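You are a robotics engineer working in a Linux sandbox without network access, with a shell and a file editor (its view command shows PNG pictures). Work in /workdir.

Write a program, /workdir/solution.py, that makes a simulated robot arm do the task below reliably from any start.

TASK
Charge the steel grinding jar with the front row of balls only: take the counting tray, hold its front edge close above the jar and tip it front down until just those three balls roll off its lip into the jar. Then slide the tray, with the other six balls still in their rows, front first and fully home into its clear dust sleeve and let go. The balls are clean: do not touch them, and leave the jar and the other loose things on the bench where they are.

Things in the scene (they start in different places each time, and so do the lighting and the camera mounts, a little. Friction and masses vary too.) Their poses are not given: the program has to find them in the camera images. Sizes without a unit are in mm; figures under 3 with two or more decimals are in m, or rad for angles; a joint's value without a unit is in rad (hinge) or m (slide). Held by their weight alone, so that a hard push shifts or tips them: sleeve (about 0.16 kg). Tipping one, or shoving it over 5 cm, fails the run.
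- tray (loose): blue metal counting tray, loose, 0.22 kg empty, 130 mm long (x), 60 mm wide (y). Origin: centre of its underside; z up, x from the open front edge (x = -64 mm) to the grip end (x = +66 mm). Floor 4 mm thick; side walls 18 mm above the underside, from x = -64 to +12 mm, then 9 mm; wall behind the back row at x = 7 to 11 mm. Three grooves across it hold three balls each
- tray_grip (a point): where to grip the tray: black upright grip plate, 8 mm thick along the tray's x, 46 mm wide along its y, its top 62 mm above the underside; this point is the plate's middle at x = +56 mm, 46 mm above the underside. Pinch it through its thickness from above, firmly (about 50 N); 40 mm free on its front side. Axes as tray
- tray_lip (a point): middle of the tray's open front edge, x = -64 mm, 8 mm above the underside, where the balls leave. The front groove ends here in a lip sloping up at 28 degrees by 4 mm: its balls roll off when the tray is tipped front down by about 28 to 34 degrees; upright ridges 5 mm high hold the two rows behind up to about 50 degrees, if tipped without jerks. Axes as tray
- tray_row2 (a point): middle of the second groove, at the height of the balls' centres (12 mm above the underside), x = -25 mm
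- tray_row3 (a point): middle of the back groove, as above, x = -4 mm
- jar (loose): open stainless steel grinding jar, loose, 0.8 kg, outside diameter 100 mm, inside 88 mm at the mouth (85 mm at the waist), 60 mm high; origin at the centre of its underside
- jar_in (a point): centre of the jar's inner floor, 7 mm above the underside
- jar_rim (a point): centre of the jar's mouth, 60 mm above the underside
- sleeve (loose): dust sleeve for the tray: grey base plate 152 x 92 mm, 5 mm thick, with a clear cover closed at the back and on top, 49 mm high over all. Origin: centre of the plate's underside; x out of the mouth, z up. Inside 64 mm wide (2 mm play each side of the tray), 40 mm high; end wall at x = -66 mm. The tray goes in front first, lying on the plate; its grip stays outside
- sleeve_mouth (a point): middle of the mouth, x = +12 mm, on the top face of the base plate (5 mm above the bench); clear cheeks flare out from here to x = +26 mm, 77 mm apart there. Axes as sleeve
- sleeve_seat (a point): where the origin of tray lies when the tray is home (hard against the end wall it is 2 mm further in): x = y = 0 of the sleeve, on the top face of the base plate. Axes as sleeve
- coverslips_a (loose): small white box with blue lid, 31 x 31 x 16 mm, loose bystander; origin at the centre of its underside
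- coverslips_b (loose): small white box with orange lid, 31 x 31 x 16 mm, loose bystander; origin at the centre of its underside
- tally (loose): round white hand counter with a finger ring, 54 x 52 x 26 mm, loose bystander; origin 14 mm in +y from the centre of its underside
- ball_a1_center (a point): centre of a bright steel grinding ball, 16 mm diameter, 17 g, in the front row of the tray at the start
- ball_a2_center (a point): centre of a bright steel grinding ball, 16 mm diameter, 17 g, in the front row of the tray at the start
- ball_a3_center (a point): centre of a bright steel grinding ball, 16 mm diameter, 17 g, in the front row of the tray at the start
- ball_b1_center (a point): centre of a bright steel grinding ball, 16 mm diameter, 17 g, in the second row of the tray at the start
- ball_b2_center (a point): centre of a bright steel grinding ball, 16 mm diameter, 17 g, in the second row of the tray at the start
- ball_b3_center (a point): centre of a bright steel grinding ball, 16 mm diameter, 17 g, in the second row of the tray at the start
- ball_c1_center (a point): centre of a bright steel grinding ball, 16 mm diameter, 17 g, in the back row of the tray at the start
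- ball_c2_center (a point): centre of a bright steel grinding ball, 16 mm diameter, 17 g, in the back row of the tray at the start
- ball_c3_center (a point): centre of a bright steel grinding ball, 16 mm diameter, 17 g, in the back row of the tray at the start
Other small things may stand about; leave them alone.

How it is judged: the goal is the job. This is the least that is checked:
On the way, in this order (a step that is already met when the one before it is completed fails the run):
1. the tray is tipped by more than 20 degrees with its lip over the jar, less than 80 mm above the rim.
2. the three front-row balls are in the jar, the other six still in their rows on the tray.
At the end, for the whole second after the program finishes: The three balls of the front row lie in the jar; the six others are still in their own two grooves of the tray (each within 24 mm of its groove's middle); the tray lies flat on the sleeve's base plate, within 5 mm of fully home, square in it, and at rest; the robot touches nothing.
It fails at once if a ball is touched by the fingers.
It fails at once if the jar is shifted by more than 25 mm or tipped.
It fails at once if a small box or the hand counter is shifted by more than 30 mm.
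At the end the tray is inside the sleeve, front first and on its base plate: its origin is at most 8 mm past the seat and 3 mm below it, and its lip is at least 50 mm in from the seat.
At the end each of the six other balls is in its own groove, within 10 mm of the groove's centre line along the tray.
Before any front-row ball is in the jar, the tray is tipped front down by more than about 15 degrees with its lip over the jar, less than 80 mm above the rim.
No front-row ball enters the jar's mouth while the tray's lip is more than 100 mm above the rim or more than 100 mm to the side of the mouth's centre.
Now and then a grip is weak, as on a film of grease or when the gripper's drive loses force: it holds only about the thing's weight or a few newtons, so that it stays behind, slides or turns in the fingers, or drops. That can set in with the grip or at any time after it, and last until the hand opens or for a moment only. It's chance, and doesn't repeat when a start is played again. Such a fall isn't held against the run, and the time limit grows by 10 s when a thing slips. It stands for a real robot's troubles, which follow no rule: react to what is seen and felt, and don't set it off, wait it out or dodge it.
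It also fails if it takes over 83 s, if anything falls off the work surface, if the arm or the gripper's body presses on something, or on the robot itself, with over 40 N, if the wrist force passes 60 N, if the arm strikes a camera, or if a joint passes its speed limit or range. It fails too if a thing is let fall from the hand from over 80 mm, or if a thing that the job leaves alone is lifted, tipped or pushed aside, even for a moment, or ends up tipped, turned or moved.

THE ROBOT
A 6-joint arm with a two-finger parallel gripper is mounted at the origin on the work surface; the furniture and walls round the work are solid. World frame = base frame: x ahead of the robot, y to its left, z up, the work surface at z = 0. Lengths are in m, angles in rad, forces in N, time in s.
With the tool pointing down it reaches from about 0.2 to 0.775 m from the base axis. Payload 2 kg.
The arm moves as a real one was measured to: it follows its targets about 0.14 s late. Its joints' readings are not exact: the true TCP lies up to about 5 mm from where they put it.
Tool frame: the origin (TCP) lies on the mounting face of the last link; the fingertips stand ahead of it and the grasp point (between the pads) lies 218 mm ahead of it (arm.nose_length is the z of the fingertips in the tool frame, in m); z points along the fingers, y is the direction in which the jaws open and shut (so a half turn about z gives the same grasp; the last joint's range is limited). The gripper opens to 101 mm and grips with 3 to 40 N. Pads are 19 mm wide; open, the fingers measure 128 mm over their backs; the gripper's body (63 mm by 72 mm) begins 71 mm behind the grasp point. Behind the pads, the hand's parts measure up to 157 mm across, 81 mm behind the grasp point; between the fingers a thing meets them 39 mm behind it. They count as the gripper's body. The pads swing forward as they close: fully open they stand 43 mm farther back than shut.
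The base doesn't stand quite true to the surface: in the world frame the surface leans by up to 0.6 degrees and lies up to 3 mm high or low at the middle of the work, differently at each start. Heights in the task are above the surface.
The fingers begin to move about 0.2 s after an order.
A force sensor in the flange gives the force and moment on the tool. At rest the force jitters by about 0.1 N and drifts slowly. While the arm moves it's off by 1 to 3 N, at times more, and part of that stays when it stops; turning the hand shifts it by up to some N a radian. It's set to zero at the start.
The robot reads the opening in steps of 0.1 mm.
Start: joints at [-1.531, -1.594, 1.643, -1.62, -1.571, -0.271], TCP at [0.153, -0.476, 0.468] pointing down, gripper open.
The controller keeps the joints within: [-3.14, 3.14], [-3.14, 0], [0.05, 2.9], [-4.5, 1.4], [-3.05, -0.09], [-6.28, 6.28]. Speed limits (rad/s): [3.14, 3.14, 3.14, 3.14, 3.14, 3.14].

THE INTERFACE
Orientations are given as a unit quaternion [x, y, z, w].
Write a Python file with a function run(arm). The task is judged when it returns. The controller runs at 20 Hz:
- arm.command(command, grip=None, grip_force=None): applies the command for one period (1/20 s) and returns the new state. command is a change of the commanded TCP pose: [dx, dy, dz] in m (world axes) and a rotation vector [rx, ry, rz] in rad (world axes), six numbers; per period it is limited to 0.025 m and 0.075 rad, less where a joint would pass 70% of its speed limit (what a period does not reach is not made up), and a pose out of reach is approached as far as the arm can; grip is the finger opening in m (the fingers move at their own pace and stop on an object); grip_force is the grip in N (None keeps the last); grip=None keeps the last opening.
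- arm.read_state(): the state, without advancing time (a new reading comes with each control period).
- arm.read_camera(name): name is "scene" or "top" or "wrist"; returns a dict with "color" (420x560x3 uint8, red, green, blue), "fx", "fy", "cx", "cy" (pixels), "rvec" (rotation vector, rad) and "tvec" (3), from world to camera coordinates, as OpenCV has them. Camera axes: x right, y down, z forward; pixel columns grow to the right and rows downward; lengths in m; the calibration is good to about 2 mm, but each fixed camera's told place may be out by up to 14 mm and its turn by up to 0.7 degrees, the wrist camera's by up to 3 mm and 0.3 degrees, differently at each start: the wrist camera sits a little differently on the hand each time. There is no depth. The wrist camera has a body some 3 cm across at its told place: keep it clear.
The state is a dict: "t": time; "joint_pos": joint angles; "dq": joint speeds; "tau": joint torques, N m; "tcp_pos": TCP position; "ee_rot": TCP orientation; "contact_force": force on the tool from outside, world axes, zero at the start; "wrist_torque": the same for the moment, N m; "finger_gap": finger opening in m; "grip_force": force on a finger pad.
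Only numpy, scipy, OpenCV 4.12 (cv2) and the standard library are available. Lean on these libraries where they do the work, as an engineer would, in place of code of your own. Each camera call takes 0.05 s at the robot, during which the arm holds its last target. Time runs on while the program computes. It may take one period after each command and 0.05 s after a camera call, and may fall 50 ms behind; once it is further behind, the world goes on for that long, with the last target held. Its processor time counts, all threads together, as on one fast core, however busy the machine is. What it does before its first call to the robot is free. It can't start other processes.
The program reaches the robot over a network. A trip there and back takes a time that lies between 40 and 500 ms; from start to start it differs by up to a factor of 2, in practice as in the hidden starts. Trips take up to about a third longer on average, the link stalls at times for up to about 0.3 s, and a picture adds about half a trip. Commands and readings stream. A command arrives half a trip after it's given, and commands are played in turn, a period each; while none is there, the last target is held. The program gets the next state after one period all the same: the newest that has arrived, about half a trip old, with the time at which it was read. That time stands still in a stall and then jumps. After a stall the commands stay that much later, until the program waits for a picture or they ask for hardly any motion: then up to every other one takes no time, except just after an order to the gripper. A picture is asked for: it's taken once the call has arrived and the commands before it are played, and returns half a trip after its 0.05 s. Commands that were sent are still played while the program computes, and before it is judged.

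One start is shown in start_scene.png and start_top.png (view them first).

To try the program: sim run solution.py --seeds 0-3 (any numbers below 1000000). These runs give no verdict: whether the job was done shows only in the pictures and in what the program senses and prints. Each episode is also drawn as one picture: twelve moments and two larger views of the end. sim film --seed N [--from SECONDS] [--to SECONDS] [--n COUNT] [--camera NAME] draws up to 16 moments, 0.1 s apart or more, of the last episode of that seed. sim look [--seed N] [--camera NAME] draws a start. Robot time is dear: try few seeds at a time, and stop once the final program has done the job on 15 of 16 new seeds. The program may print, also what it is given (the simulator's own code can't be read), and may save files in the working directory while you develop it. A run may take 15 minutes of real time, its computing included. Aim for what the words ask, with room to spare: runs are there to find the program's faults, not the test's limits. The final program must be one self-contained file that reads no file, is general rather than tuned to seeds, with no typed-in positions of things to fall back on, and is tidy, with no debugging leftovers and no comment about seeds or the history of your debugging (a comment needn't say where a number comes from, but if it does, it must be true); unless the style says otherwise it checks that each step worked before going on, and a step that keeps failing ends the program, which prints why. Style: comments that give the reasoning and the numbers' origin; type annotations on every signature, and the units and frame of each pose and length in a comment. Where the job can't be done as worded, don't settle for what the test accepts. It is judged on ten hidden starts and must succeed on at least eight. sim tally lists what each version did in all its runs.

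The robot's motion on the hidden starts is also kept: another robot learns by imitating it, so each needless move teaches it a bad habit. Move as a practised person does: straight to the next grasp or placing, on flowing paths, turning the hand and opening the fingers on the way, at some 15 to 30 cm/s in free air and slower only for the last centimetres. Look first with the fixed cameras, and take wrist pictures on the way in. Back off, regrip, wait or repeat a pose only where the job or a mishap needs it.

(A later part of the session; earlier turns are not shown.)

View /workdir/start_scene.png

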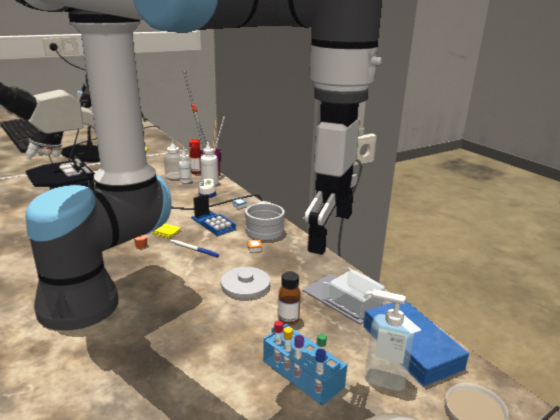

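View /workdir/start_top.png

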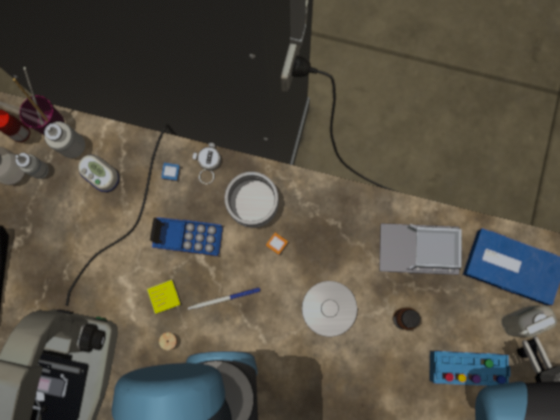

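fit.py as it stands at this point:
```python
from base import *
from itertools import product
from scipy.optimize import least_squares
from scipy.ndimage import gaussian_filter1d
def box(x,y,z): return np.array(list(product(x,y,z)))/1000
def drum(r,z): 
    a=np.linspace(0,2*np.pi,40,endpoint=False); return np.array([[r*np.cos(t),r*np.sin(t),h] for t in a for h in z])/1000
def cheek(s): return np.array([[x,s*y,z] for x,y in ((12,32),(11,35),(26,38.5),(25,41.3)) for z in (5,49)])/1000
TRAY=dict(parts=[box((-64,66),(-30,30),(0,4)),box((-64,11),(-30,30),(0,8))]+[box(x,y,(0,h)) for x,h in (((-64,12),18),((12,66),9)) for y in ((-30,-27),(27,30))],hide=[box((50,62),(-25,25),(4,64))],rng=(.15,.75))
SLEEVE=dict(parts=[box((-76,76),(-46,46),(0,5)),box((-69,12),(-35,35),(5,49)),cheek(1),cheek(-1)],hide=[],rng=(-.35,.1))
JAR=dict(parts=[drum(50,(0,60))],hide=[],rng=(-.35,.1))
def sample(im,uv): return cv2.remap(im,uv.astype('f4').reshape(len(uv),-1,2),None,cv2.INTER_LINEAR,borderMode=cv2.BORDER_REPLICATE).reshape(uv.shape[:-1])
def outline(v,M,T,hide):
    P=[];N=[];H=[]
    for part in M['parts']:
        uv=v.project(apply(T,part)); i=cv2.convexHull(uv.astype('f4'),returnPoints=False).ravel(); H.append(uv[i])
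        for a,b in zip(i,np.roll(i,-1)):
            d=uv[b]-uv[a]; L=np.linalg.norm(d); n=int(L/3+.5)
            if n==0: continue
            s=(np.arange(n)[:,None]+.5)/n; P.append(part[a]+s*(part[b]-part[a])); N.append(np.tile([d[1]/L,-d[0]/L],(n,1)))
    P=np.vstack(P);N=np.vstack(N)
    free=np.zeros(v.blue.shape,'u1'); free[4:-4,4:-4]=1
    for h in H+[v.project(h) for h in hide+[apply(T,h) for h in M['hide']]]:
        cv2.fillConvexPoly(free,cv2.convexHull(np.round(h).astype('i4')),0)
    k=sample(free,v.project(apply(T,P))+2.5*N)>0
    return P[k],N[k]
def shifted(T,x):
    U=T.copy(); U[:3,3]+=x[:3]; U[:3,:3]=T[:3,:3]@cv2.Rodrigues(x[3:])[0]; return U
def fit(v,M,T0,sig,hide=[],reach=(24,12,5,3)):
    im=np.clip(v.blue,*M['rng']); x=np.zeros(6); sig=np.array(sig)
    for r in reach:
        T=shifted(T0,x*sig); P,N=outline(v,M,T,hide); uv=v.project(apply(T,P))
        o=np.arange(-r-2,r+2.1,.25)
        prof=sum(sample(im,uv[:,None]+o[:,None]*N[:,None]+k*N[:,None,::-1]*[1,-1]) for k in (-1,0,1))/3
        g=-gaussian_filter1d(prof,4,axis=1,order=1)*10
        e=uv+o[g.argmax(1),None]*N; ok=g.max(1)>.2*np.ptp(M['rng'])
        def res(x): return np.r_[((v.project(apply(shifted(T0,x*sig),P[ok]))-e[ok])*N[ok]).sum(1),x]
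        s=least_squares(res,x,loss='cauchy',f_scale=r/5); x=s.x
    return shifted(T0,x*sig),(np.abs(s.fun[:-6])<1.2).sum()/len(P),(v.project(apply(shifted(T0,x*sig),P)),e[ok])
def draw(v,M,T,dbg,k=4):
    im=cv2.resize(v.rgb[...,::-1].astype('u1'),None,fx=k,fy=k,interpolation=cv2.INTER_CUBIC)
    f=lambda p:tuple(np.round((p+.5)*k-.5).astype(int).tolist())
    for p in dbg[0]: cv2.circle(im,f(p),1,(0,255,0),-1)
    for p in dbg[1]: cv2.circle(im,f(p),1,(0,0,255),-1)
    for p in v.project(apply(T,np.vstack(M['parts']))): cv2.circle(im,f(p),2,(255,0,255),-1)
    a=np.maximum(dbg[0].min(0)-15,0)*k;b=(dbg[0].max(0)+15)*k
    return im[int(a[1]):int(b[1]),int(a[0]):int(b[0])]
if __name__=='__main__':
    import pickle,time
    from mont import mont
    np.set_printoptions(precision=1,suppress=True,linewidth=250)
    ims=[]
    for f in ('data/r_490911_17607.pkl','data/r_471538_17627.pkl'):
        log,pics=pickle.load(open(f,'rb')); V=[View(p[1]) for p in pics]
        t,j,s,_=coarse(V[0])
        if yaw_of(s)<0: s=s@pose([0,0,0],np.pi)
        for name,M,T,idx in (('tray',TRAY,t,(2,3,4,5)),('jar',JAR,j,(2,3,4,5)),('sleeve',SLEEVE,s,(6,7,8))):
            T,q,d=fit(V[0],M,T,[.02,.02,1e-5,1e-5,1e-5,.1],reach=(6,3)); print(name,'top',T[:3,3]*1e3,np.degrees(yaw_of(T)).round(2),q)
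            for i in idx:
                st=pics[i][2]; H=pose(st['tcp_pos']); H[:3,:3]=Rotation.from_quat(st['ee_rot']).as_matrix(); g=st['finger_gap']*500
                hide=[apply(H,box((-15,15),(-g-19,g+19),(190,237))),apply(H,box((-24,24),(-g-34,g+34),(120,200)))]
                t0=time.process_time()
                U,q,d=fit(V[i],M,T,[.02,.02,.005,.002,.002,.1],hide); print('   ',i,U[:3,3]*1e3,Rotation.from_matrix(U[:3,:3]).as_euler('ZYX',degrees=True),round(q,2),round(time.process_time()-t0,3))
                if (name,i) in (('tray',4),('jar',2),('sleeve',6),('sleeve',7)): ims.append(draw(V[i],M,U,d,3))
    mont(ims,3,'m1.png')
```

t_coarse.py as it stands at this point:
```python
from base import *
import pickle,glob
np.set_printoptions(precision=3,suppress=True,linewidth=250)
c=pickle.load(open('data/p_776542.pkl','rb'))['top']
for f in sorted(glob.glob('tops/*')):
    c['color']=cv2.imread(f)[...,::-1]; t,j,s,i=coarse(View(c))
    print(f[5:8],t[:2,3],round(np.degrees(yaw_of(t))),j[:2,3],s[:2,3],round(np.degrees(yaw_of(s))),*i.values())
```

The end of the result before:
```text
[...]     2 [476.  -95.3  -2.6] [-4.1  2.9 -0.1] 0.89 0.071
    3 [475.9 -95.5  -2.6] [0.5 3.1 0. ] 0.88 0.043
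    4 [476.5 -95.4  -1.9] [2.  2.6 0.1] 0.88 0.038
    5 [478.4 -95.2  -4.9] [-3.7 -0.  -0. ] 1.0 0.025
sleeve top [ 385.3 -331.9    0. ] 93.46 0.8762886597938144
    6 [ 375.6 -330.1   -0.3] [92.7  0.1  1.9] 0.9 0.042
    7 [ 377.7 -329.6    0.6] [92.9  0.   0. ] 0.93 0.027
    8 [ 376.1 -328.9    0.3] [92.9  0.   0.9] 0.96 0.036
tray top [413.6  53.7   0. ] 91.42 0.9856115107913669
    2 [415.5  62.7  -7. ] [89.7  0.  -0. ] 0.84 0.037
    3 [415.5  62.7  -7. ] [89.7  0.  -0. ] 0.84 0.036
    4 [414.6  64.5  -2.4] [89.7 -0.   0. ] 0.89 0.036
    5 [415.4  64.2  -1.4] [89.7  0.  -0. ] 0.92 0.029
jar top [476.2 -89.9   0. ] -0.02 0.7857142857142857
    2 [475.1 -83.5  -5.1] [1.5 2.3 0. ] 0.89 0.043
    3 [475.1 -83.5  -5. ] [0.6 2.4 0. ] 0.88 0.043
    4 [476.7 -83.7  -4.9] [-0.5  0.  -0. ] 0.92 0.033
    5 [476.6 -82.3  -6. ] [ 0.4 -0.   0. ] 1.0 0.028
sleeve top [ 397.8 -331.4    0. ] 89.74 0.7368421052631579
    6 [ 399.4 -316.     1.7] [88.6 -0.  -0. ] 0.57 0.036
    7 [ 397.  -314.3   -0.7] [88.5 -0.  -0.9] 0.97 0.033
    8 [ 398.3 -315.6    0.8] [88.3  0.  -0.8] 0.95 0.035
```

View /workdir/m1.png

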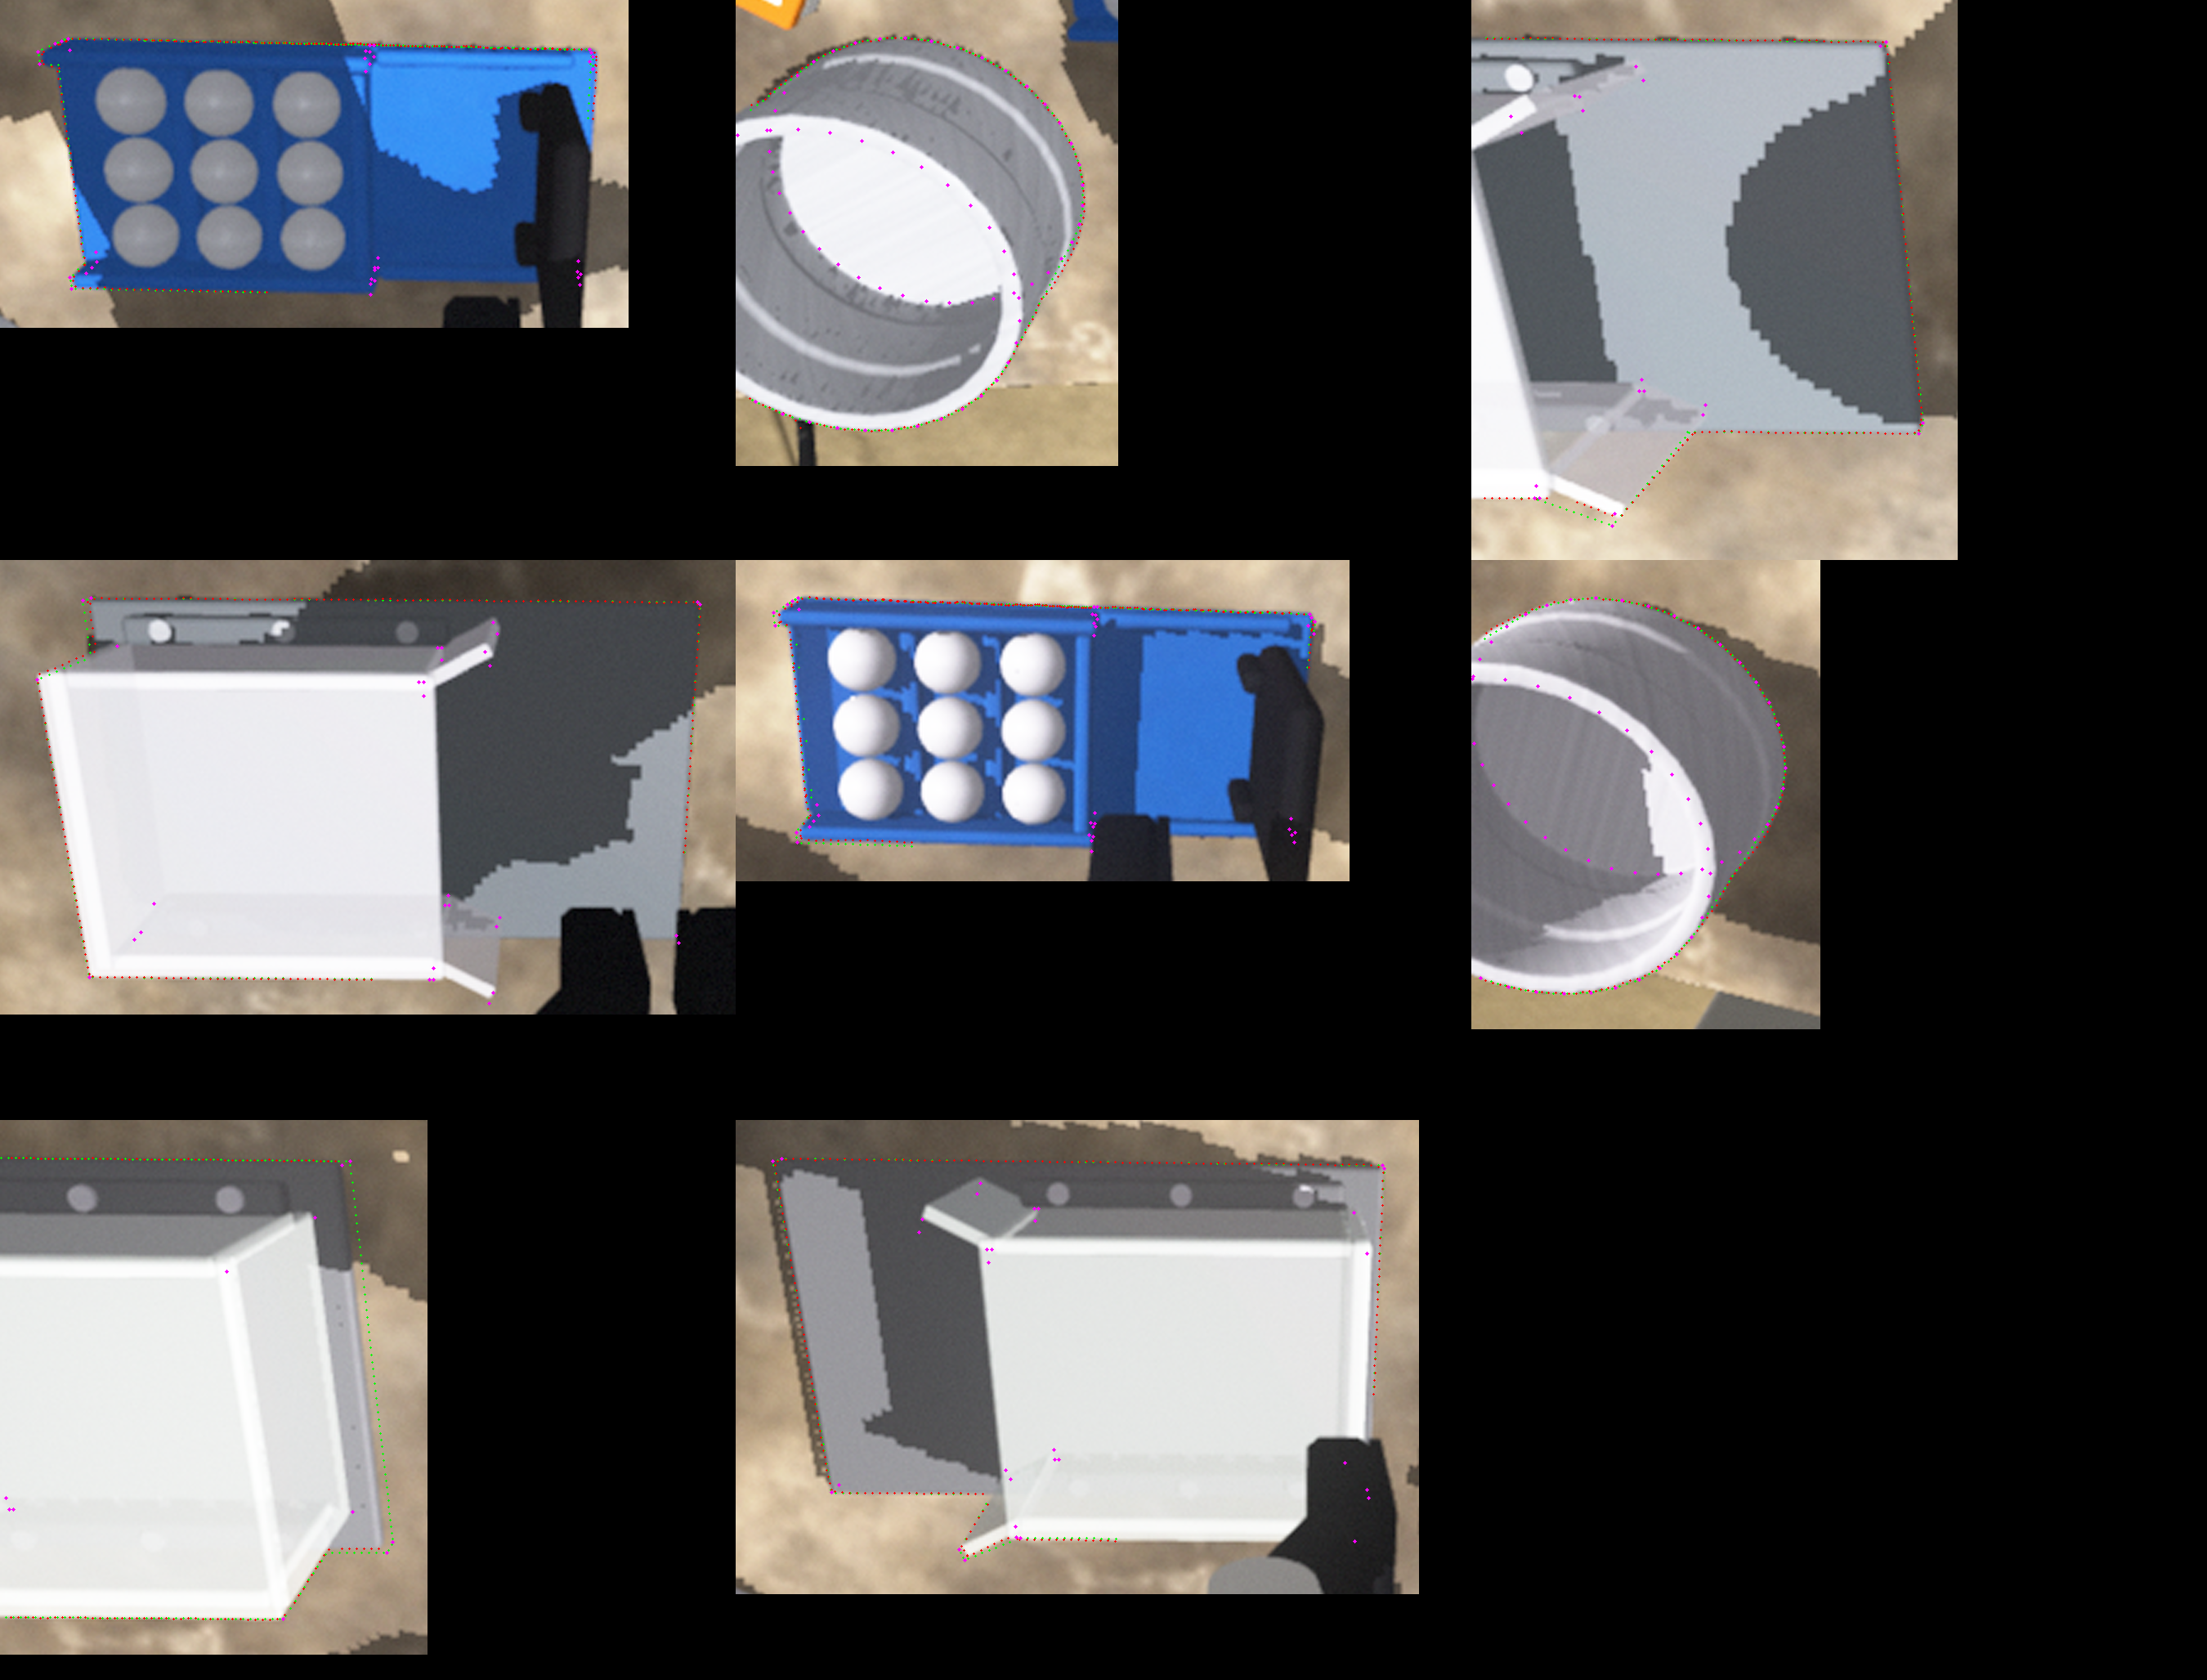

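```bash
cd /workdir; python3 - <<'E'
s=open('fit.py').read()
s=s.replace("for z in (5,49)])/1000","for z in (5,45)])/1000")
s=s.replace("[box(x,y,(0,h)) for x,h in (((-64,12),18),((12,66),9)) for y in ((-30,-27),(27,30))]","[np.vstack([box(x,(27*s,30*s),(0,h-1.2)),box(x,(28*s,29*s),(h,))]) for x,h in (((-64,12),18),((12,60),9)) for s in (-1,1)]").replace("rng=(.15,.75)","rng=(0,.65)")
s=s.replace("def res(x): return np.r_[((v.project(apply(shifted(T0,x*sig),P[ok]))-e[ok])*N[ok]).sum(1),x]","def miss(x): return ((v.project(apply(shifted(T0,x*sig),P[ok]))-e[ok])*N[ok]).sum(1)\n        def res(x):\n            m=miss(x); return np.r_[.4*np.sign(m)*np.sqrt(np.log1p((m/(r/4))**2)),x]")
s=s.replace("least_squares(res,x,loss='cauchy',f_scale=r/5)","least_squares(res,x,method='lm',ftol=1e-4)").replace("s.fun[:-6]","miss(x)").replace(".002,.002,.1",".006,.006,.1")
open('fit.py','w').write(s)
E
python3 fit.py
cat > t_dir.py <<'E'
from fit import *
import pickle,glob
c=pickle.load(open('data/p_776542.pkl','rb'))['top']
out=[]
for f in sorted(glob.glob('tops/*')):
    c['color']=cv2.imread(f)[...,::-1]; v=View(c); t,j,s,i=coarse(v)
    if yaw_of(s)<0: s=s@pose([0,0,0],np.pi)
    g=np.log(v.rgb.mean(2)+4); r=[];m=[]
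    th=cv2.dilate(cv2.morphologyEx(g,cv2.MORPH_TOPHAT,np.ones((7,7))),np.ones((3,3)))
    for k in (0,1):
        T,q,_=fit(v,SLEEVE,s@pose([0,0,0],k*np.pi),[.02,.02,1e-5,1e-5,1e-5,.1],reach=(6,3))
        S=lambda im,P:sample(im,v.project(apply(T,P)))
        r.append(np.mean(S(th,box(range(-62,-25,4),(-33.5,33.5),(49,)))))
        m.append(np.mean(S(g,box(range(-62,-25,4),range(-33,34,11),(49,)))))
    out.append((round(float(r[0]-r[1]),3),round(float(m[0]-m[1]),2)))
print(out)
E
python3 t_dir.py 2>/dev/null
```

```text
tray top [447.4  51.5   0. ] 70.46 1.0
    2 [437.   49.2   1.9] [69.3  0.   0. ] 0.89 0.029
    3 [437.1  49.3   1.9] [69.3  0.   0. ] 0.9 0.03
    4 [437.2  49.7   1.8] [69.3  0.   0. ] 0.98 0.027
    5 [437.8  48.    0.4] [69.4 -0.  -0. ] 0.9 0.027
jar top [487.7 -88.1   0. ] 0.19 1.0
    2 [477.3 -95.2  -2.9] [2.3 0.2 0. ] 0.84 0.02
    3 [477.4 -95.5  -3. ] [1.5 0.2 0. ] 0.82 0.022
    4 [478.  -95.7  -2.7] [0.9 0.1 0. ] 0.86 0.018
    5 [478.3 -95.   -4.6] [ 2.2 -0.  -0. ] 1.0 0.017
sleeve top [ 385.3 -332.3    0. ] 93.49 0.8854166666666666
    6 [ 376.  -330.3   -1. ] [93.   0.2  0.3] 0.8 0.03
    7 [ 377.7 -329.7    0.5] [92.9  0.   0. ] 0.93 0.023
    8 [ 376.3 -328.8    0.6] [93.   0.1  0.3] 0.98 0.025
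tray top [413.5  53.4   0. ] 91.43 1.0
    2 [414.8  63.7  -3.5] [89.7  0.   0. ] 0.87 0.03
    3 [414.7  63.9  -3.1] [89.7  0.   0. ] 0.88 0.029
    4 [414.4  64.6  -1.9] [89.7  0.   0. ] 0.9 0.028
    5 [415.1  64.1  -0.2] [89.7  0.  -0. ] 0.93 0.027
jar top [476.5 -89.4   0. ] -0.01 0.9285714285714286
    2 [476.1 -83.4  -5.2] [ 0.3  0.1 -0. ] 0.81 0.02
    3 [476.1 -83.5  -5.2] [-0.4  0.1 -0. ] 0.81 0.022
    4 [476.3 -83.4  -4.1] [-0.4  0.1 -0. ] 0.92 0.023
    5 [476.6 -82.2  -5.8] [ 0.5 -0.1  0. ] 1.0 0.023
sleeve top [ 397.8 -331.     0. ] 89.73 0.7526881720430108
    6 [ 399.3 -316.     1.6] [88.7 -0.  -0.1] 0.57 0.028
    7 [ 396.9 -314.3   -0.6] [88.5  0.  -0.3] 0.97 0.028
    8 [ 398.2 -315.6    1. ] [88.4  0.1 -0.4] 0.97 0.048
[(0.091, 0.43), (0.107, 0.46), (0.075, 0.46), (0.1, 0.15), (0.114, 0.15), (0.099, 0.2), (0.103, 0.11), (0.135, 0.24), (0.125, 0.1), (0.125, 0.09), (0.098, 0.25), (0.071, 0.54), (0.15, 0.27), (0.108, 0.24), (0.052, 0.39), (0.109, 0.09), (0.11, 0.2), (0.101, 0.3), (0.107, 0.35), (0.107, 0.35), (0.084, 0.72), (0.096, 0.37), (0.106, 0.25), (0.024, 0.61), (0.147, 0.03), (0.101, 0.58), (0.087, 0.25), (0.085, 0.31), (0.087, 0.25), (0.139, 0.37), (0.095, 0.71), (0.088, 0.21), (0.139, 0.13), (0.098, 0.52), (0.088, 0.2), (0.109, 0.24), (0.123, 0.2), (0.112, 0.25), (0.122, 0.27), (0.06, 0.25), (0.123, 0.17), (0.09, 0.37), (0.128, 0.16), (0.113, 0.12), (0.075, 0.41), (0.116, 0.33), (0.099, 0.19), (0.111, 0.1)]
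```

```bash
cd /workdir; cat > solution.py <<'E'
"""Pour the front row of balls from the counting tray into the jar, then put the tray in its sleeve.

Units are m, rad, N and s unless a comment says mm or px. A Pose is a 4x4 matrix that takes a
thing's own coordinates (as the task describes them) to the world frame, unless a comment names
another frame. Sizes come from the task's description unless a comment says otherwise.

The top camera finds the three things, but only to a few cm. The wrist camera then measures them
by fitting their known outlines. Tray and sleeve are measured in one and the same picture, so
that the errors of the camera's mount and of the joints drop out of the 2 mm fit between them.
"""
from collections.abc import Callable, Iterable, Sequence
from itertools import product
from typing import Any, NamedTuple

import cv2
import numpy as np
from scipy.ndimage import convolve1d, gaussian_filter1d
from scipy.optimize import least_squares
from scipy.spatial.transform import Rotation

cv2.setNumThreads(1)  # The time of all threads counts, so more threads gain nothing.

Array = np.ndarray
Pose = np.ndarray
Leg = tuple[Pose, float]  # A waypoint (world frame) and the speed towards it (m/s).


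class Failure(Exception):
    """The job can't go on; the message says why."""


class Slip(Exception):
    """The tray is not held as it should be, so it has to be taken anew."""


# ---------------------------------------------------------------------------------- geometry

def pose(position: Sequence[float] | Array, yaw: float = 0.0, tip: float = 0.0) -> Pose:
    """Pose at position (m), turned by yaw about z and then tipped with its -x end down (rad)."""
    result = np.eye(4)
    result[:3, :3] = Rotation.from_euler("ZY", [yaw, -tip]).as_matrix()
    result[:3, 3] = position
    return result


def apply(frame: Pose, points: Array) -> Array:
    """Points (..., 3; m) given in the frame, in the frame's parent."""
    return points @ frame[:3, :3].T + frame[:3, 3]


def yaw_of(frame: Pose) -> float:
    """Heading of the frame's x axis (rad)."""
    return float(np.arctan2(frame[1, 0], frame[0, 0]))


def lean_of(frame: Pose) -> float:
    """Angle between the frame's z axis and its parent's (rad)."""
    return float(np.arccos(np.clip(frame[2, 2], -1, 1)))


def raised(frame: Pose, height: float) -> Pose:
    """The frame moved up the world's z by height (m)."""
    return pose([0, 0, height]) @ frame


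def nudged(frame: Pose, change: Array) -> Pose:
    """The frame shifted by change[:3] (m) and turned by the rotation vector change[3:] (world axes)."""
    result = frame.copy()
    result[:3, 3] += change[:3]
    result[:3, :3] = cv2.Rodrigues(change[3:])[0] @ frame[:3, :3]
    return result


def change_between(start: Pose, end: Pose) -> Array:
    """The change (m, rad; world axes) for which nudged(start, change) is end."""
    turn = Rotation.from_matrix(end[:3, :3] @ start[:3, :3].T).as_rotvec()
    return np.r_[end[:3, 3] - start[:3, 3], turn]


def grid(x: Iterable[float], y: Iterable[float], z: Iterable[float]) -> Array:
    """All combinations of the coordinates (mm) as points (m); two of each make a box's corners."""
    return np.array(list(product(x, y, z))) / 1000


def rings(radii: Iterable[float], heights: Iterable[float]) -> Array:
    """Points (m; circle, bearing, xyz) on circles about z with the given radii and heights (mm)."""
    bearings = np.linspace(0, 2 * np.pi, 40, endpoint=False)
    return np.array([[(r * np.cos(a), r * np.sin(a), z) for a in bearings]
                     for r, z in product(radii, heights)]) / 1000


# ------------------------------------------------------------------------------------ models

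class Shape(NamedTuple):
    """What a thing looks like to the outline fit."""
    parts: list[Array]  # Corners of its convex parts (own frame, m).
    blueness: tuple[float, float]  # Range over which View.blueness rises from outside to inside.
    other_parts: list[Array]  # Parts of another colour, which only hide the outline (own frame, m).


# Blueness, log(blue / red), hardly changes in shadow. In pictures of the scene it is about -0.3
# on the bench, 0 on steel and grey plastic, and over 1 on the tray.
BLUE_EDGE = (0.0, 0.65)
GREY_EDGE = (-0.35, 0.1)
BLUE_ABOVE = 0.55

# The 3 mm wall thickness of tray and cover, the rounded tops and the rear end of the tray's
# walls and the cheeks' height were read off wrist pictures.
TRAY = Shape(
    [grid((-64, 66), (-30, 30), (0, 4)), grid((-64, 11), (-30, 30), (0, 8))]
    + [np.vstack([grid(x, (27 * side, 30 * side), (0, top - 1.2)),
                  grid(x, (28 * side, 29 * side), [top])])
       for x, top in (((-64, 12), 18), ((12, 60), 9)) for side in (-1, 1)],
    BLUE_EDGE, [grid((50, 62), (-25, 25), (4, 64))])
SLEEVE = Shape(
    [grid((-76, 76), (-46, 46), (0, 5)), grid((-69, 12), (-35, 35), (5, 49))]
    + [np.vstack([grid([x], [y * side], (5, 45))
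                  for x, y in ((12, 32), (11, 35), (26, 38.5), (25, 41.3))]) for side in (-1, 1)],
    GREY_EDGE, [])
JAR = Shape([rings([50], (0, 60)).reshape(-1, 3)], GREY_EDGE, [])

# What tray and cover can hide of other things, with 2 mm to spare (own frames).
TRAY_BULK = [grid((-66, 14), (-32, 32), (0, 20)), grid((12, 68), (-32, 32), (0, 10)),
             *TRAY.other_parts]
COVER_BULK = [grid((-71, 28), (-43, 43), (5, 51))]

# Tray frame: the lip, and x of the three rows (mm; the front one is a 21 mm pitch ahead of row 2).
LIP = pose([-0.064, 0, 0.008])
ROWS_X = (-46, -25, -4)
# The TCP in the tray frame: 218 mm above the grip point, jaws along x. Of the two half turns this
# is the one that puts the wrist camera, which sits 20 mm off centre, nearer to the tray's front.
GRASP = np.array([[0, 1, 0, 0.056], [1, 0, 0, 0], [0, 0, -1, 0.046 + 0.218], [0, 0, 0, 1]])
# The tray in the sleeve frame when it is home.
SEAT = pose([0, 0, 0.005])

# How far a fit may be expected to lie from its guess: x, y, z (m) and turns about them (rad), world.
FROM_ABOVE = np.array([0.02, 0.02, 1e-5, 1e-5, 1e-5, 0.1])  # Too far off to tell height or lean.
ON_BENCH = np.array([0.02, 0.02, 0.004, 0.006, 0.006, 0.1])
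IN_HAND = np.array([0.004, 0.004, 0.003, 0.02, 0.02, 0.02])
GOOD_FIT = 0.5  # Least share of the outline that has to lie on an edge.

# ------------------------------------------------------------------------------------ motion

PERIOD = 0.05
FREE_SPEED, CARRY_SPEED, NEAR_SPEED, FINE_SPEED = 0.28, 0.2, 0.09, 0.03  # m/s
TURN_RATE = 0.9  # rad/s; with the base turning too, the last joint stays under 70% of its limit.
# Paths are smoothed over 0.55 s. That rounds their corners and keeps the carried tray's
# acceleration near 1 m/s^2, a fifth of what would roll the front row over its 28 degree lip.
SMOOTHING = np.hanning(13)[1:-1] / np.hanning(13).sum()

GRIP_FORCE = 40.0  # All the gripper has; the task asks for about 50 N.
PLATE_THICKNESS = 0.008
OPENING = 0.032  # 12 mm clear of the plate each side; the front finger stays 25 mm from the balls.
HOVER = 0.07  # Height above the grasp from which the fingers don't hide the tray.
RIM_HEIGHT = 0.06
RIM_CLEARANCE = 0.012  # Under the level tray; covers its droop and the errors of height.
POUR_SETBACK = 0.012  # Lip short of the jar's centre: the balls leave it moving forwards.
POUR_TIPS = np.radians([39, 44])  # First and second try: the front row goes by 34, the rest at 50.
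POUR_RATE = 0.35  # rad/s
SLIDE_CLEARANCE = 0.004  # Above the sleeve's plate at the mouth, so as not to drag the sleeve.
MOUTH_STANDOFF = 0.102  # Tray's x in the sleeve frame with the lip 12 mm short of the cheeks.


# ------------------------------------------------------------------------------------ vision

class View:
    """One picture with its calibration."""

    def __init__(self, shot: dict[str, Any], hidden_by: Sequence[Array] = ()) -> None:
        """hidden_by: corners (world, m) of convex bodies that block the view."""
        colour = shot["color"].astype(np.float32) + 4  # The offset calms the noise in the dark.
        self.blueness = np.log(colour[..., 2] / colour[..., 0])
        self.brightness = np.log(cv2.cvtColor(colour, cv2.COLOR_RGB2GRAY))
        self.focal = np.array([shot["fx"], shot["fy"]])  # px
        self.centre = np.array([shot["cx"], shot["cy"]])  # px
        self.from_world = nudged(np.eye(4), np.r_[np.ravel(shot["tvec"]), np.ravel(shot["rvec"])])
        self.hidden_by = list(hidden_by)

    def project(self, points: Array) -> Array:
        """Pixels (..., 2) of world points (..., 3; m)."""
        local = apply(self.from_world, points)
        return local[..., :2] / local[..., 2:] * self.focal + self.centre

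    def on_plane(self, pixels: Array, height: float) -> Array:
        """World points (n, 3; m) seen at the pixels, if they lie at the given world z (m)."""
        camera = np.linalg.inv(self.from_world)
        slopes = (pixels.reshape(-1, 2) - self.centre) / self.focal
        rays = np.c_[slopes, np.ones(len(slopes))] @ camera[:3, :3].T
        return camera[:3, 3] + rays * (height - camera[2, 3]) / rays[:, 2:]


class Blob(NamedTuple):
    """A patch of a picture, with the smallest rectangle round it."""
    contour: Array  # px
    frame: Pose  # The rectangle's centre at z = 0, x along its length (either way).
    size: Array  # Length and width (m).


def sample(image: Array, pixels: Array) -> Array:
    """The image's values at pixels (n, ..., 2), interpolated."""
    where = pixels.astype(np.float32).reshape(len(pixels), -1, 2)
    values = cv2.remap(image, where, None, cv2.INTER_LINEAR, borderMode=cv2.BORDER_REPLICATE)
    return values.reshape(pixels.shape[:-1])


def blobs_sized(view: View, mask: Array, height: float, size: Sequence[float] | Array,
                tolerance: float) -> list[Blob]:
    """The mask's patches of about that length and width (m) at world z = height, best first."""
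    found = []
    for contour in cv2.findContours(mask.astype(np.uint8), cv2.RETR_EXTERNAL,
                                    cv2.CHAIN_APPROX_NONE)[0]:
        if len(contour) < 15:  # A speck.
            continue
        centre, sides, degrees = cv2.minAreaRect(
            view.on_plane(contour, height)[:, :2].astype(np.float32))
        yaw = np.radians(degrees + 90 * (sides[1] > sides[0]))
        blob = Blob(contour, pose([*centre, 0], yaw), np.sort(sides)[::-1])
        if np.abs(blob.size - size).max() < tolerance:
            found.append(blob)
    return sorted(found, key=lambda blob: np.abs(blob.size - size).sum())


def outline(view: View, shape: Shape, frame: Pose,
            hidden_by: Sequence[Array]) -> tuple[Array, Array]:
    """Points 3 px apart (own frame, m) on the visible outline, and its outward normals (image)."""
    points, normals = [], []
    for part in shape.parts:
        pixels = view.project(apply(frame, part))
        hull = cv2.convexHull(pixels.astype(np.float32), returnPoints=False).ravel()
        for start, end in zip(hull, np.roll(hull, -1)):
            du, dv = pixels[end] - pixels[start]
            length = np.hypot(du, dv)
            count = round(length / 3)
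            if count:
                shares = (np.arange(count)[:, None] + 0.5) / count
                points.append(part[start] + shares * (part[end] - part[start]))
                normals.append(np.tile([dv / length, -du / length], (count, 1)))
    points, normals = np.vstack(points), np.vstack(normals)
    background = np.zeros(view.blueness.shape, np.uint8)
    background[4:-4, 4:-4] = 1
    own = [apply(frame, part) for part in shape.parts + shape.other_parts]
    for body in [*own, *hidden_by, *view.hidden_by]:
        cv2.fillConvexPoly(background, cv2.convexHull(view.project(body).round().astype(np.int32)), 0)
    visible = sample(background, view.project(apply(frame, points)) + 2.5 * normals) > 0
    return points[visible], normals[visible]


def fit(view: View, shape: Shape, guess: Pose, spread: Array, hidden_by: Sequence[Array] = (),
        reaches: Sequence[int] = (24, 12, 5, 3)) -> tuple[Pose, float]:
    """Pull the shape's outline onto the colour edges, searching less far (reaches, px) each round.

    Returns the pose and the share of the outline that ends up on an edge.
    """
    def misses(deviation: Array) -> Array:
        """Distances (px) from outline to edges, for a deviation from the guess in units of spread."""
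        moved = view.project(apply(nudged(guess, deviation * spread), points))
        return ((moved - edges) * normals).sum(axis=1)[clear]

    def cost(deviation: Array) -> Array:
        """Cauchy loss on the edges, of which some are false; plain squares on the deviation."""
        scaled = misses(deviation) / (reach / 4)
        return np.r_[0.4 * np.sign(scaled) * np.sqrt(np.log1p(scaled ** 2)), deviation]

    best = np.zeros(6)
    image = np.clip(view.blueness, *shape.blueness)
    for reach in reaches:
        frame = nudged(guess, best * spread)
        points, normals = outline(view, shape, frame, hidden_by)
        if len(points) < 20:
            return guess, 0.0
        pixels = view.project(apply(frame, points))
        offsets = np.arange(-reach - 2, reach + 2.1, 0.25)  # px along each normal
        lines = pixels[:, None] + offsets[:, None] * normals[:, None]
        sideways = normals[:, None, ::-1] * [1, -1]
        profiles = np.mean([sample(image, lines + k * sideways) for k in (-1, 0, 1)], axis=0)
        fall = -gaussian_filter1d(profiles, 4, axis=1, order=1) / 0.25  # per px
        edges = pixels + offsets[fall.argmax(axis=1), None] * normals
        clear = fall.max(axis=1) > 0.08 * np.ptp(shape.blueness)
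        best = least_squares(cost, best, method="lm", ftol=1e-4).x
    return nudged(guess, best * spread), float(np.sum(np.abs(misses(best)) < 1.2) / len(points))


def spot_tray(view: View) -> Pose | None:
    """Rough pose of the tray on the bench: a blue rectangle with the balls in its front half."""
    blue = view.blueness > BLUE_ABOVE
    guesses = [blob.frame @ pose([0, 0, 0], turn) for turn in (0, np.pi)
               for blob in blobs_sized(view, blue, 0.01, (0.13, 0.06), 0.022)[:1]]
    rows = grid(range(-52, -18, 2), range(-22, 23, 2), [12])
    return min(guesses, default=None,
               key=lambda guess: sample(view.blueness, view.project(apply(guess, rows))).mean())


def spot_jar_and_sleeve(view: View, tray: Pose) -> tuple[Pose, Pose]:
    """Rough poses of jar and sleeve in the top view: grey patches of the right sizes."""
    # The light's tint varies, so grey is told from the bench as it looks round the tray.
    bench = np.median(sample(view.blueness, view.project(apply(tray, rings((80, 110, 140), [0])))))
    tint = cv2.medianBlur(view.blueness, 5) - bench
    grey = ((tint > 0.13) & (tint < 0.65)).astype(np.uint8)
    # Paring 36 mm off all round parts things that touch in the picture and removes small ones.
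    paring = 0.036
    pixel_size = apply(view.from_world, tray[:3, 3])[2] / view.focal[0]
    cores = cv2.distanceTransform(grey, cv2.DIST_L2, 5) * pixel_size > paring

    # The jar's lid is a disc of the same size, but flat where the jar has its inner wall.
    slope = np.hypot(*np.gradient(view.brightness))
    inner_wall = rings(range(34, 45, 2), [55])
    discs = blobs_sized(view, cores, 0.055, np.array([0.105, 0.105]) - 2 * paring, 0.018)
    if not discs:
        raise Failure("the jar is not in the top camera's picture")
    jar = max((disc.frame for disc in discs), key=lambda guess: np.median(
        sample(slope, view.project(apply(guess, inner_wall))).max(axis=0)))

    # The tops of the cover's walls shine brighter than the bare plate: that end is the closed one.
    highlights = cv2.dilate(view.brightness, np.ones((5, 5), np.uint8))
    wall_tops = grid(range(-62, -25, 4), (-33.5, 33.5), [49])
    plates = blobs_sized(view, cores, 0.02, np.array([0.157, 0.095]) - 2 * paring, 0.018)
    if not plates:
        raise Failure("the sleeve is not in the top camera's picture")
    sleeve = max((plates[0].frame @ pose([0, 0, 0], turn) for turn in (0, np.pi)),
                 key=lambda guess: sample(highlights, view.project(apply(guess, wall_tops))).mean())
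    return jar, sleeve


def count_balls(view: View, tray: Pose) -> list[int]:
    """Balls in each row, front first: each covers 16 mm of its groove's blue."""
    counts = []
    for x in ROWS_X:
        # A band 8 mm wide, since the balls have some play across their groove.
        band = grid(range(x - 4, x + 5), range(-27, 28), [12]).reshape(9, -1, 3)
        steel = sample(view.blueness, view.project(apply(tray, band))) < BLUE_ABOVE
        counts.append(round(steel.any(axis=0).sum() / 16.5))
    return counts


# ------------------------------------------------------------------------------------- robot

class Robot:
    """The arm, with smooth moves and a watch on the grip."""

    def __init__(self, arm: Any) -> None:
        self.arm = arm
        self.state = arm.read_state()
        # The commanded TCP pose. Moves build on it, since the readings come late.
        self.target = pose(self.state["tcp_pos"])
        self.target[:3, :3] = Rotation.from_quat(self.state["ee_rot"]).as_matrix()
        self.opening = OPENING

    def step(self, target: Pose) -> None:
        """Command the TCP pose for one period."""
        self.state = self.arm.command(change_between(self.target, target), grip=self.opening, grip_force=GRIP_FORCE)
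        self.target = target

    def move(self, legs: Sequence[Leg], frame: Pose = np.eye(4), turn_rate: float = TURN_RATE) -> None:
        """Lead a frame fixed to the tool (given in the tool frame) past the waypoints in one flow."""
        start = self.target @ frame
        knots, times = [np.zeros(6)], [0.0]
        for waypoint, speed in legs:
            knots.append(change_between(start, waypoint))
            shift, turn = np.linalg.norm((knots[-1] - knots[-2]).reshape(2, 3), axis=1)
            times.append(times[-1] + max(shift / speed, turn / turn_rate, 1e-3))
        lead = len(SMOOTHING) // 2
        ticks = np.arange(1 - lead, times[-1] / PERIOD + lead + 1) * PERIOD
        path = np.column_stack([np.interp(ticks, times, axis) for axis in np.transpose(knots)])
        for change in convolve1d(path, SMOOTHING, axis=0, mode="nearest"):
            self.step(nudged(start, change) @ np.linalg.inv(frame))

    def wait(self, done: Callable[[], bool], seconds: float) -> bool:
        """Hold still until done() is true, at most that long; tells whether it came true."""
        for _ in range(round(seconds / PERIOD)):
            self.step(self.target)
            if done():
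                return True
        return False

    def look(self) -> View:
        """A wrist picture, with the fingers and their links marked as blocking the view."""
        shot = self.arm.read_camera("wrist")
        self.state = self.arm.read_state()
        half = 500 * self.state["finger_gap"]  # mm
        hand = [grid((-15, 15), (-half - 19, half + 19), (190, 237)),  # Tool frame, generous.
                grid((-24, 24), (-half - 34, half + 34), (120, 200))]
        return View(shot, [apply(self.target, part) for part in hand])


# --------------------------------------------------------------------------------------- job
E
cat > job1.py <<'E'
def show(n,T,q=0): print(n,(T[:3,3]*1e3).round(1),Rotation.from_matrix(T[:3,:3]).as_euler('ZYX',degrees=True).round(2),round(q,2))
def run(arm):
    inv=np.linalg.inv
    r=Robot(arm); top=View(arm.read_camera('top'))
    t=spot_tray(top); j,s=spot_jar_and_sleeve(top,t)
    t,j,s=[fit(top,M,T,FROM_ABOVE,reaches=(6,3))[0] for M,T in ((TRAY,t),(JAR,j),(SLEEVE,s))]
    r.move([(raised(t,HOVER)@GRASP,FREE_SPEED)])
    v=r.look(); t2,q=fit(v,TRAY,spot_tray(v),ON_BENCH); show('tray',t2,q); print(count_balls(v,t2))
    d=pose(t2[:3,3]-t[:3,3]); j=d@j; s=d@s; t=t2
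    r.move([(raised(t,.04)@GRASP,.15),(t@GRASP,NEAR_SPEED)])
    r.opening=0; r.wait(lambda:r.state['grip_force']>35,2); r.wait(lambda:False,.2)
    held=inv(GRASP)
    v=r.look(); T,q=fit(v,TRAY,r.target@held,IN_HAND); show('closed',GRASP@inv(r.target)@T,q)
    yaw=np.arctan2(j[1,3],j[0,3])+np.pi/2
    lip=(pose(j[:3,3],yaw)@pose([POUR_SETBACK,0,RIM_HEIGHT+RIM_CLEARANCE+.008]))[:3,3]
    r.move([(raised(t,.08)@LIP,.15),(pose(lip,yaw),.15)],held@LIP)
    v=r.look(); T,q=fit(v,TRAY,r.target@held,IN_HAND); show('at jar',GRASP@inv(r.target)@T,q); held=inv(r.target)@T; print(count_balls(v,T))
    show('jar0',j); show('jar',*fit(v,JAR,j,ON_BENCH,[apply(T,b) for b in TRAY_BULK]))
    r.move([(pose(lip-[0,0,.004],yaw,POUR_TIPS[0]),.1)],held@LIP,POUR_RATE)
    v=r.look(); T,q=fit(v,TRAY,r.target@held,IN_HAND); show('tipped',GRASP@inv(r.target)@T,q); print(count_balls(v,T))
    v=r.look(); print(count_balls(v,T))
    pre=s@SEAT@pose([MOUTH_STANDOFF,0,.01])@LIP
    over=pre.copy(); over[2,3]=lip[2]
    r.move([(over,CARRY_SPEED),(pre,.15)],held@LIP,.6)
    v=r.look(); T,q=fit(v,TRAY,r.target@held,IN_HAND); show('at sleeve',GRASP@inv(r.target)@T,q); held=inv(r.target)@T; print(count_balls(v,T))
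    show('sl0',s); s,q=fit(v,SLEEVE,s,ON_BENCH,[apply(T,b) for b in TRAY_BULK]); show('sl',s,q)
    at=lambda x,z:s@SEAT@pose([x,0,z])
    r.move([(at(.088,.005),.05),(at(.012,.004),NEAR_SPEED),(at(0,.004),FINE_SPEED)],held)
    def rel(n):
        v=r.look(); T,q=fit(v,TRAY,T0,IN_HAND,[apply(s,b) for b in COVER_BULK]); S,q2=fit(v,SLEEVE,s,ON_BENCH,[apply(T0,b) for b in TRAY_BULK]); show(n+' sl',S,q2); show(n,inv(S)@T,q); show(n+' prop',inv(S)@T0)
    T0=r.target@held; rel('home')
    f0=r.state['contact_force'][2]
    for k in range(50):
        r.step(raised(r.target,-.0002))
        if r.state['contact_force'][2]-f0>5: break
    print('down',k*.2)
    r.wait(lambda:False,.4)
    T0=r.target@held
    r.opening=OPENING; r.wait(lambda:r.state['finger_gap']>.02,2)
    r.move([(raised(r.target,HOVER),.2)]); rel('end')
E
cat solution.py job1.py rec.py > dev.py; sim run dev.py --seeds 0-1
```

```text
seed 0: ran (22.01 s, 0.05 s of it while the program computed)
  peaks (forces smoothed over 0.04 s; joint_speed as a share of its limit): {'wrist_N': 16.74, 'joint_speed': 0.53}
  printed:
    tray [437.2  49.3   1.6] [6.929e+01 4.000e-02 2.000e-02] 0.93
    [3, 3, 3]
    closed [ 1.5 -0.4 -0.1] [-0.07  0.29  0.24] 0.99
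    at jar [ 2.6  1.  -1.7] [-0.27  0.42  0.6 ] 0.96
    [3, 3, 3]
    jar0 [477.5 -90.4   1.6] [153.51  -0.     0.  ] 0
    jar [476.8 -91.9  -2.1] [1.5535e+02 0.0000e+00 3.0000e-02] 0.96
    tipped [ 1.3  0.1 -0.3] [-0.14  0.54  0.46] 0.95
    [0, 3, 3]
    [0, 3, 3]
    at sleeve [ 2.1 -0.   0.8] [-0.36  1.08  0.87] 0.99
    [0, 3, 3]
    sl0 [ 375.1 -334.8    1.6] [93.47 -0.    0.  ] 0
    sl [ 375.8 -329.7    0.6] [9.299e+01 0.000e+00 7.000e-02] 0.97
    home sl [ 3.774e+02 -3.297e+02  1.000e-01] [ 9.304e+01 -6.000e-02  8.000e-02] 0.91
    home [0.5 2.3 9.5] [-0.08  0.07 -0.01] 1.0
    home prop [0.1 1.6 9.5] [-0.05  0.07 -0.01] 0
    down 6.0
    end sl [ 377.  -331.4    0.5] [9.331e+01 1.000e-02 7.000e-02] 0.92
    end [0.3 1.4 2.8] [-0.03  0.05 -0.01] 1.0
    end prop [1.8 1.1 2.9] [-0.32 -0.01 -0.  ] 0
    data/r_490911_18065.pkl
seed 1: ran (21.83 s)
  peaks (forces smoothed over 0.04 s; joint_speed as a share of its limit): {'wrist_N': 13.69, 'joint_speed': 0.48}
  printed:
    tray [430.  101.7  -2.9] [1.0662e+02 3.0000e-02 4.0000e-02] 0.97
    [3, 3, 3]
    closed [-1.3 -0.5 -0.3] [-0.18  0.37  0.74] 0.99
    at jar [ 0.3  0.9 -0.9] [0.29 0.27 0.38] 0.97
    [3, 3, 3]
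    jar0 [464.8 -47.2  -2.9] [44.29 -0.    0.  ] 0
    jar [463.4 -50.7  -6.2] [44.24  0.11  0.07] 0.99
    tipped [-1.5  0.  -0.4] [-0.33  0.63  0.94] 0.98
    [0, 3, 3]
    [0, 3, 3]
    at sleeve [-0.7  0.1  1.1] [-0.22  0.25  0.97] 0.99
    [0, 3, 3]
    sl0 [ 408.8 -360.4   -2.9] [83.25 -0.    0.  ] 0
    sl [ 405.6 -359.6   -1. ] [8.196e+01 1.000e-02 4.000e-02] 0.83
    home sl [ 407.2 -359.4   -1.4] [ 8.234e+01 -2.000e-02  7.000e-02] 0.85
    home [-0.3  2.2  9.3] [-0.31  0.02 -0.05] 1.0
    home prop [-0.5  1.6  9.4] [-0.37  0.03 -0.04] 0
    down 5.2
    end sl [ 406.7 -360.4   -1. ] [8.234e+01 1.000e-02 6.000e-02] 0.93
    end [0.  1.6 3.6] [-0.23  0.02 -0.04] 1.0
    end prop [0.6 1.3 3.7] [-0.38 -0.   -0.03] 0
    data/r_449375_18067.pkl
seed 0 drawn, picture: /workdir/pics/film_6_0.png
seed 1 drawn, picture: /workdir/pics/film_6_1.png
2 run
```

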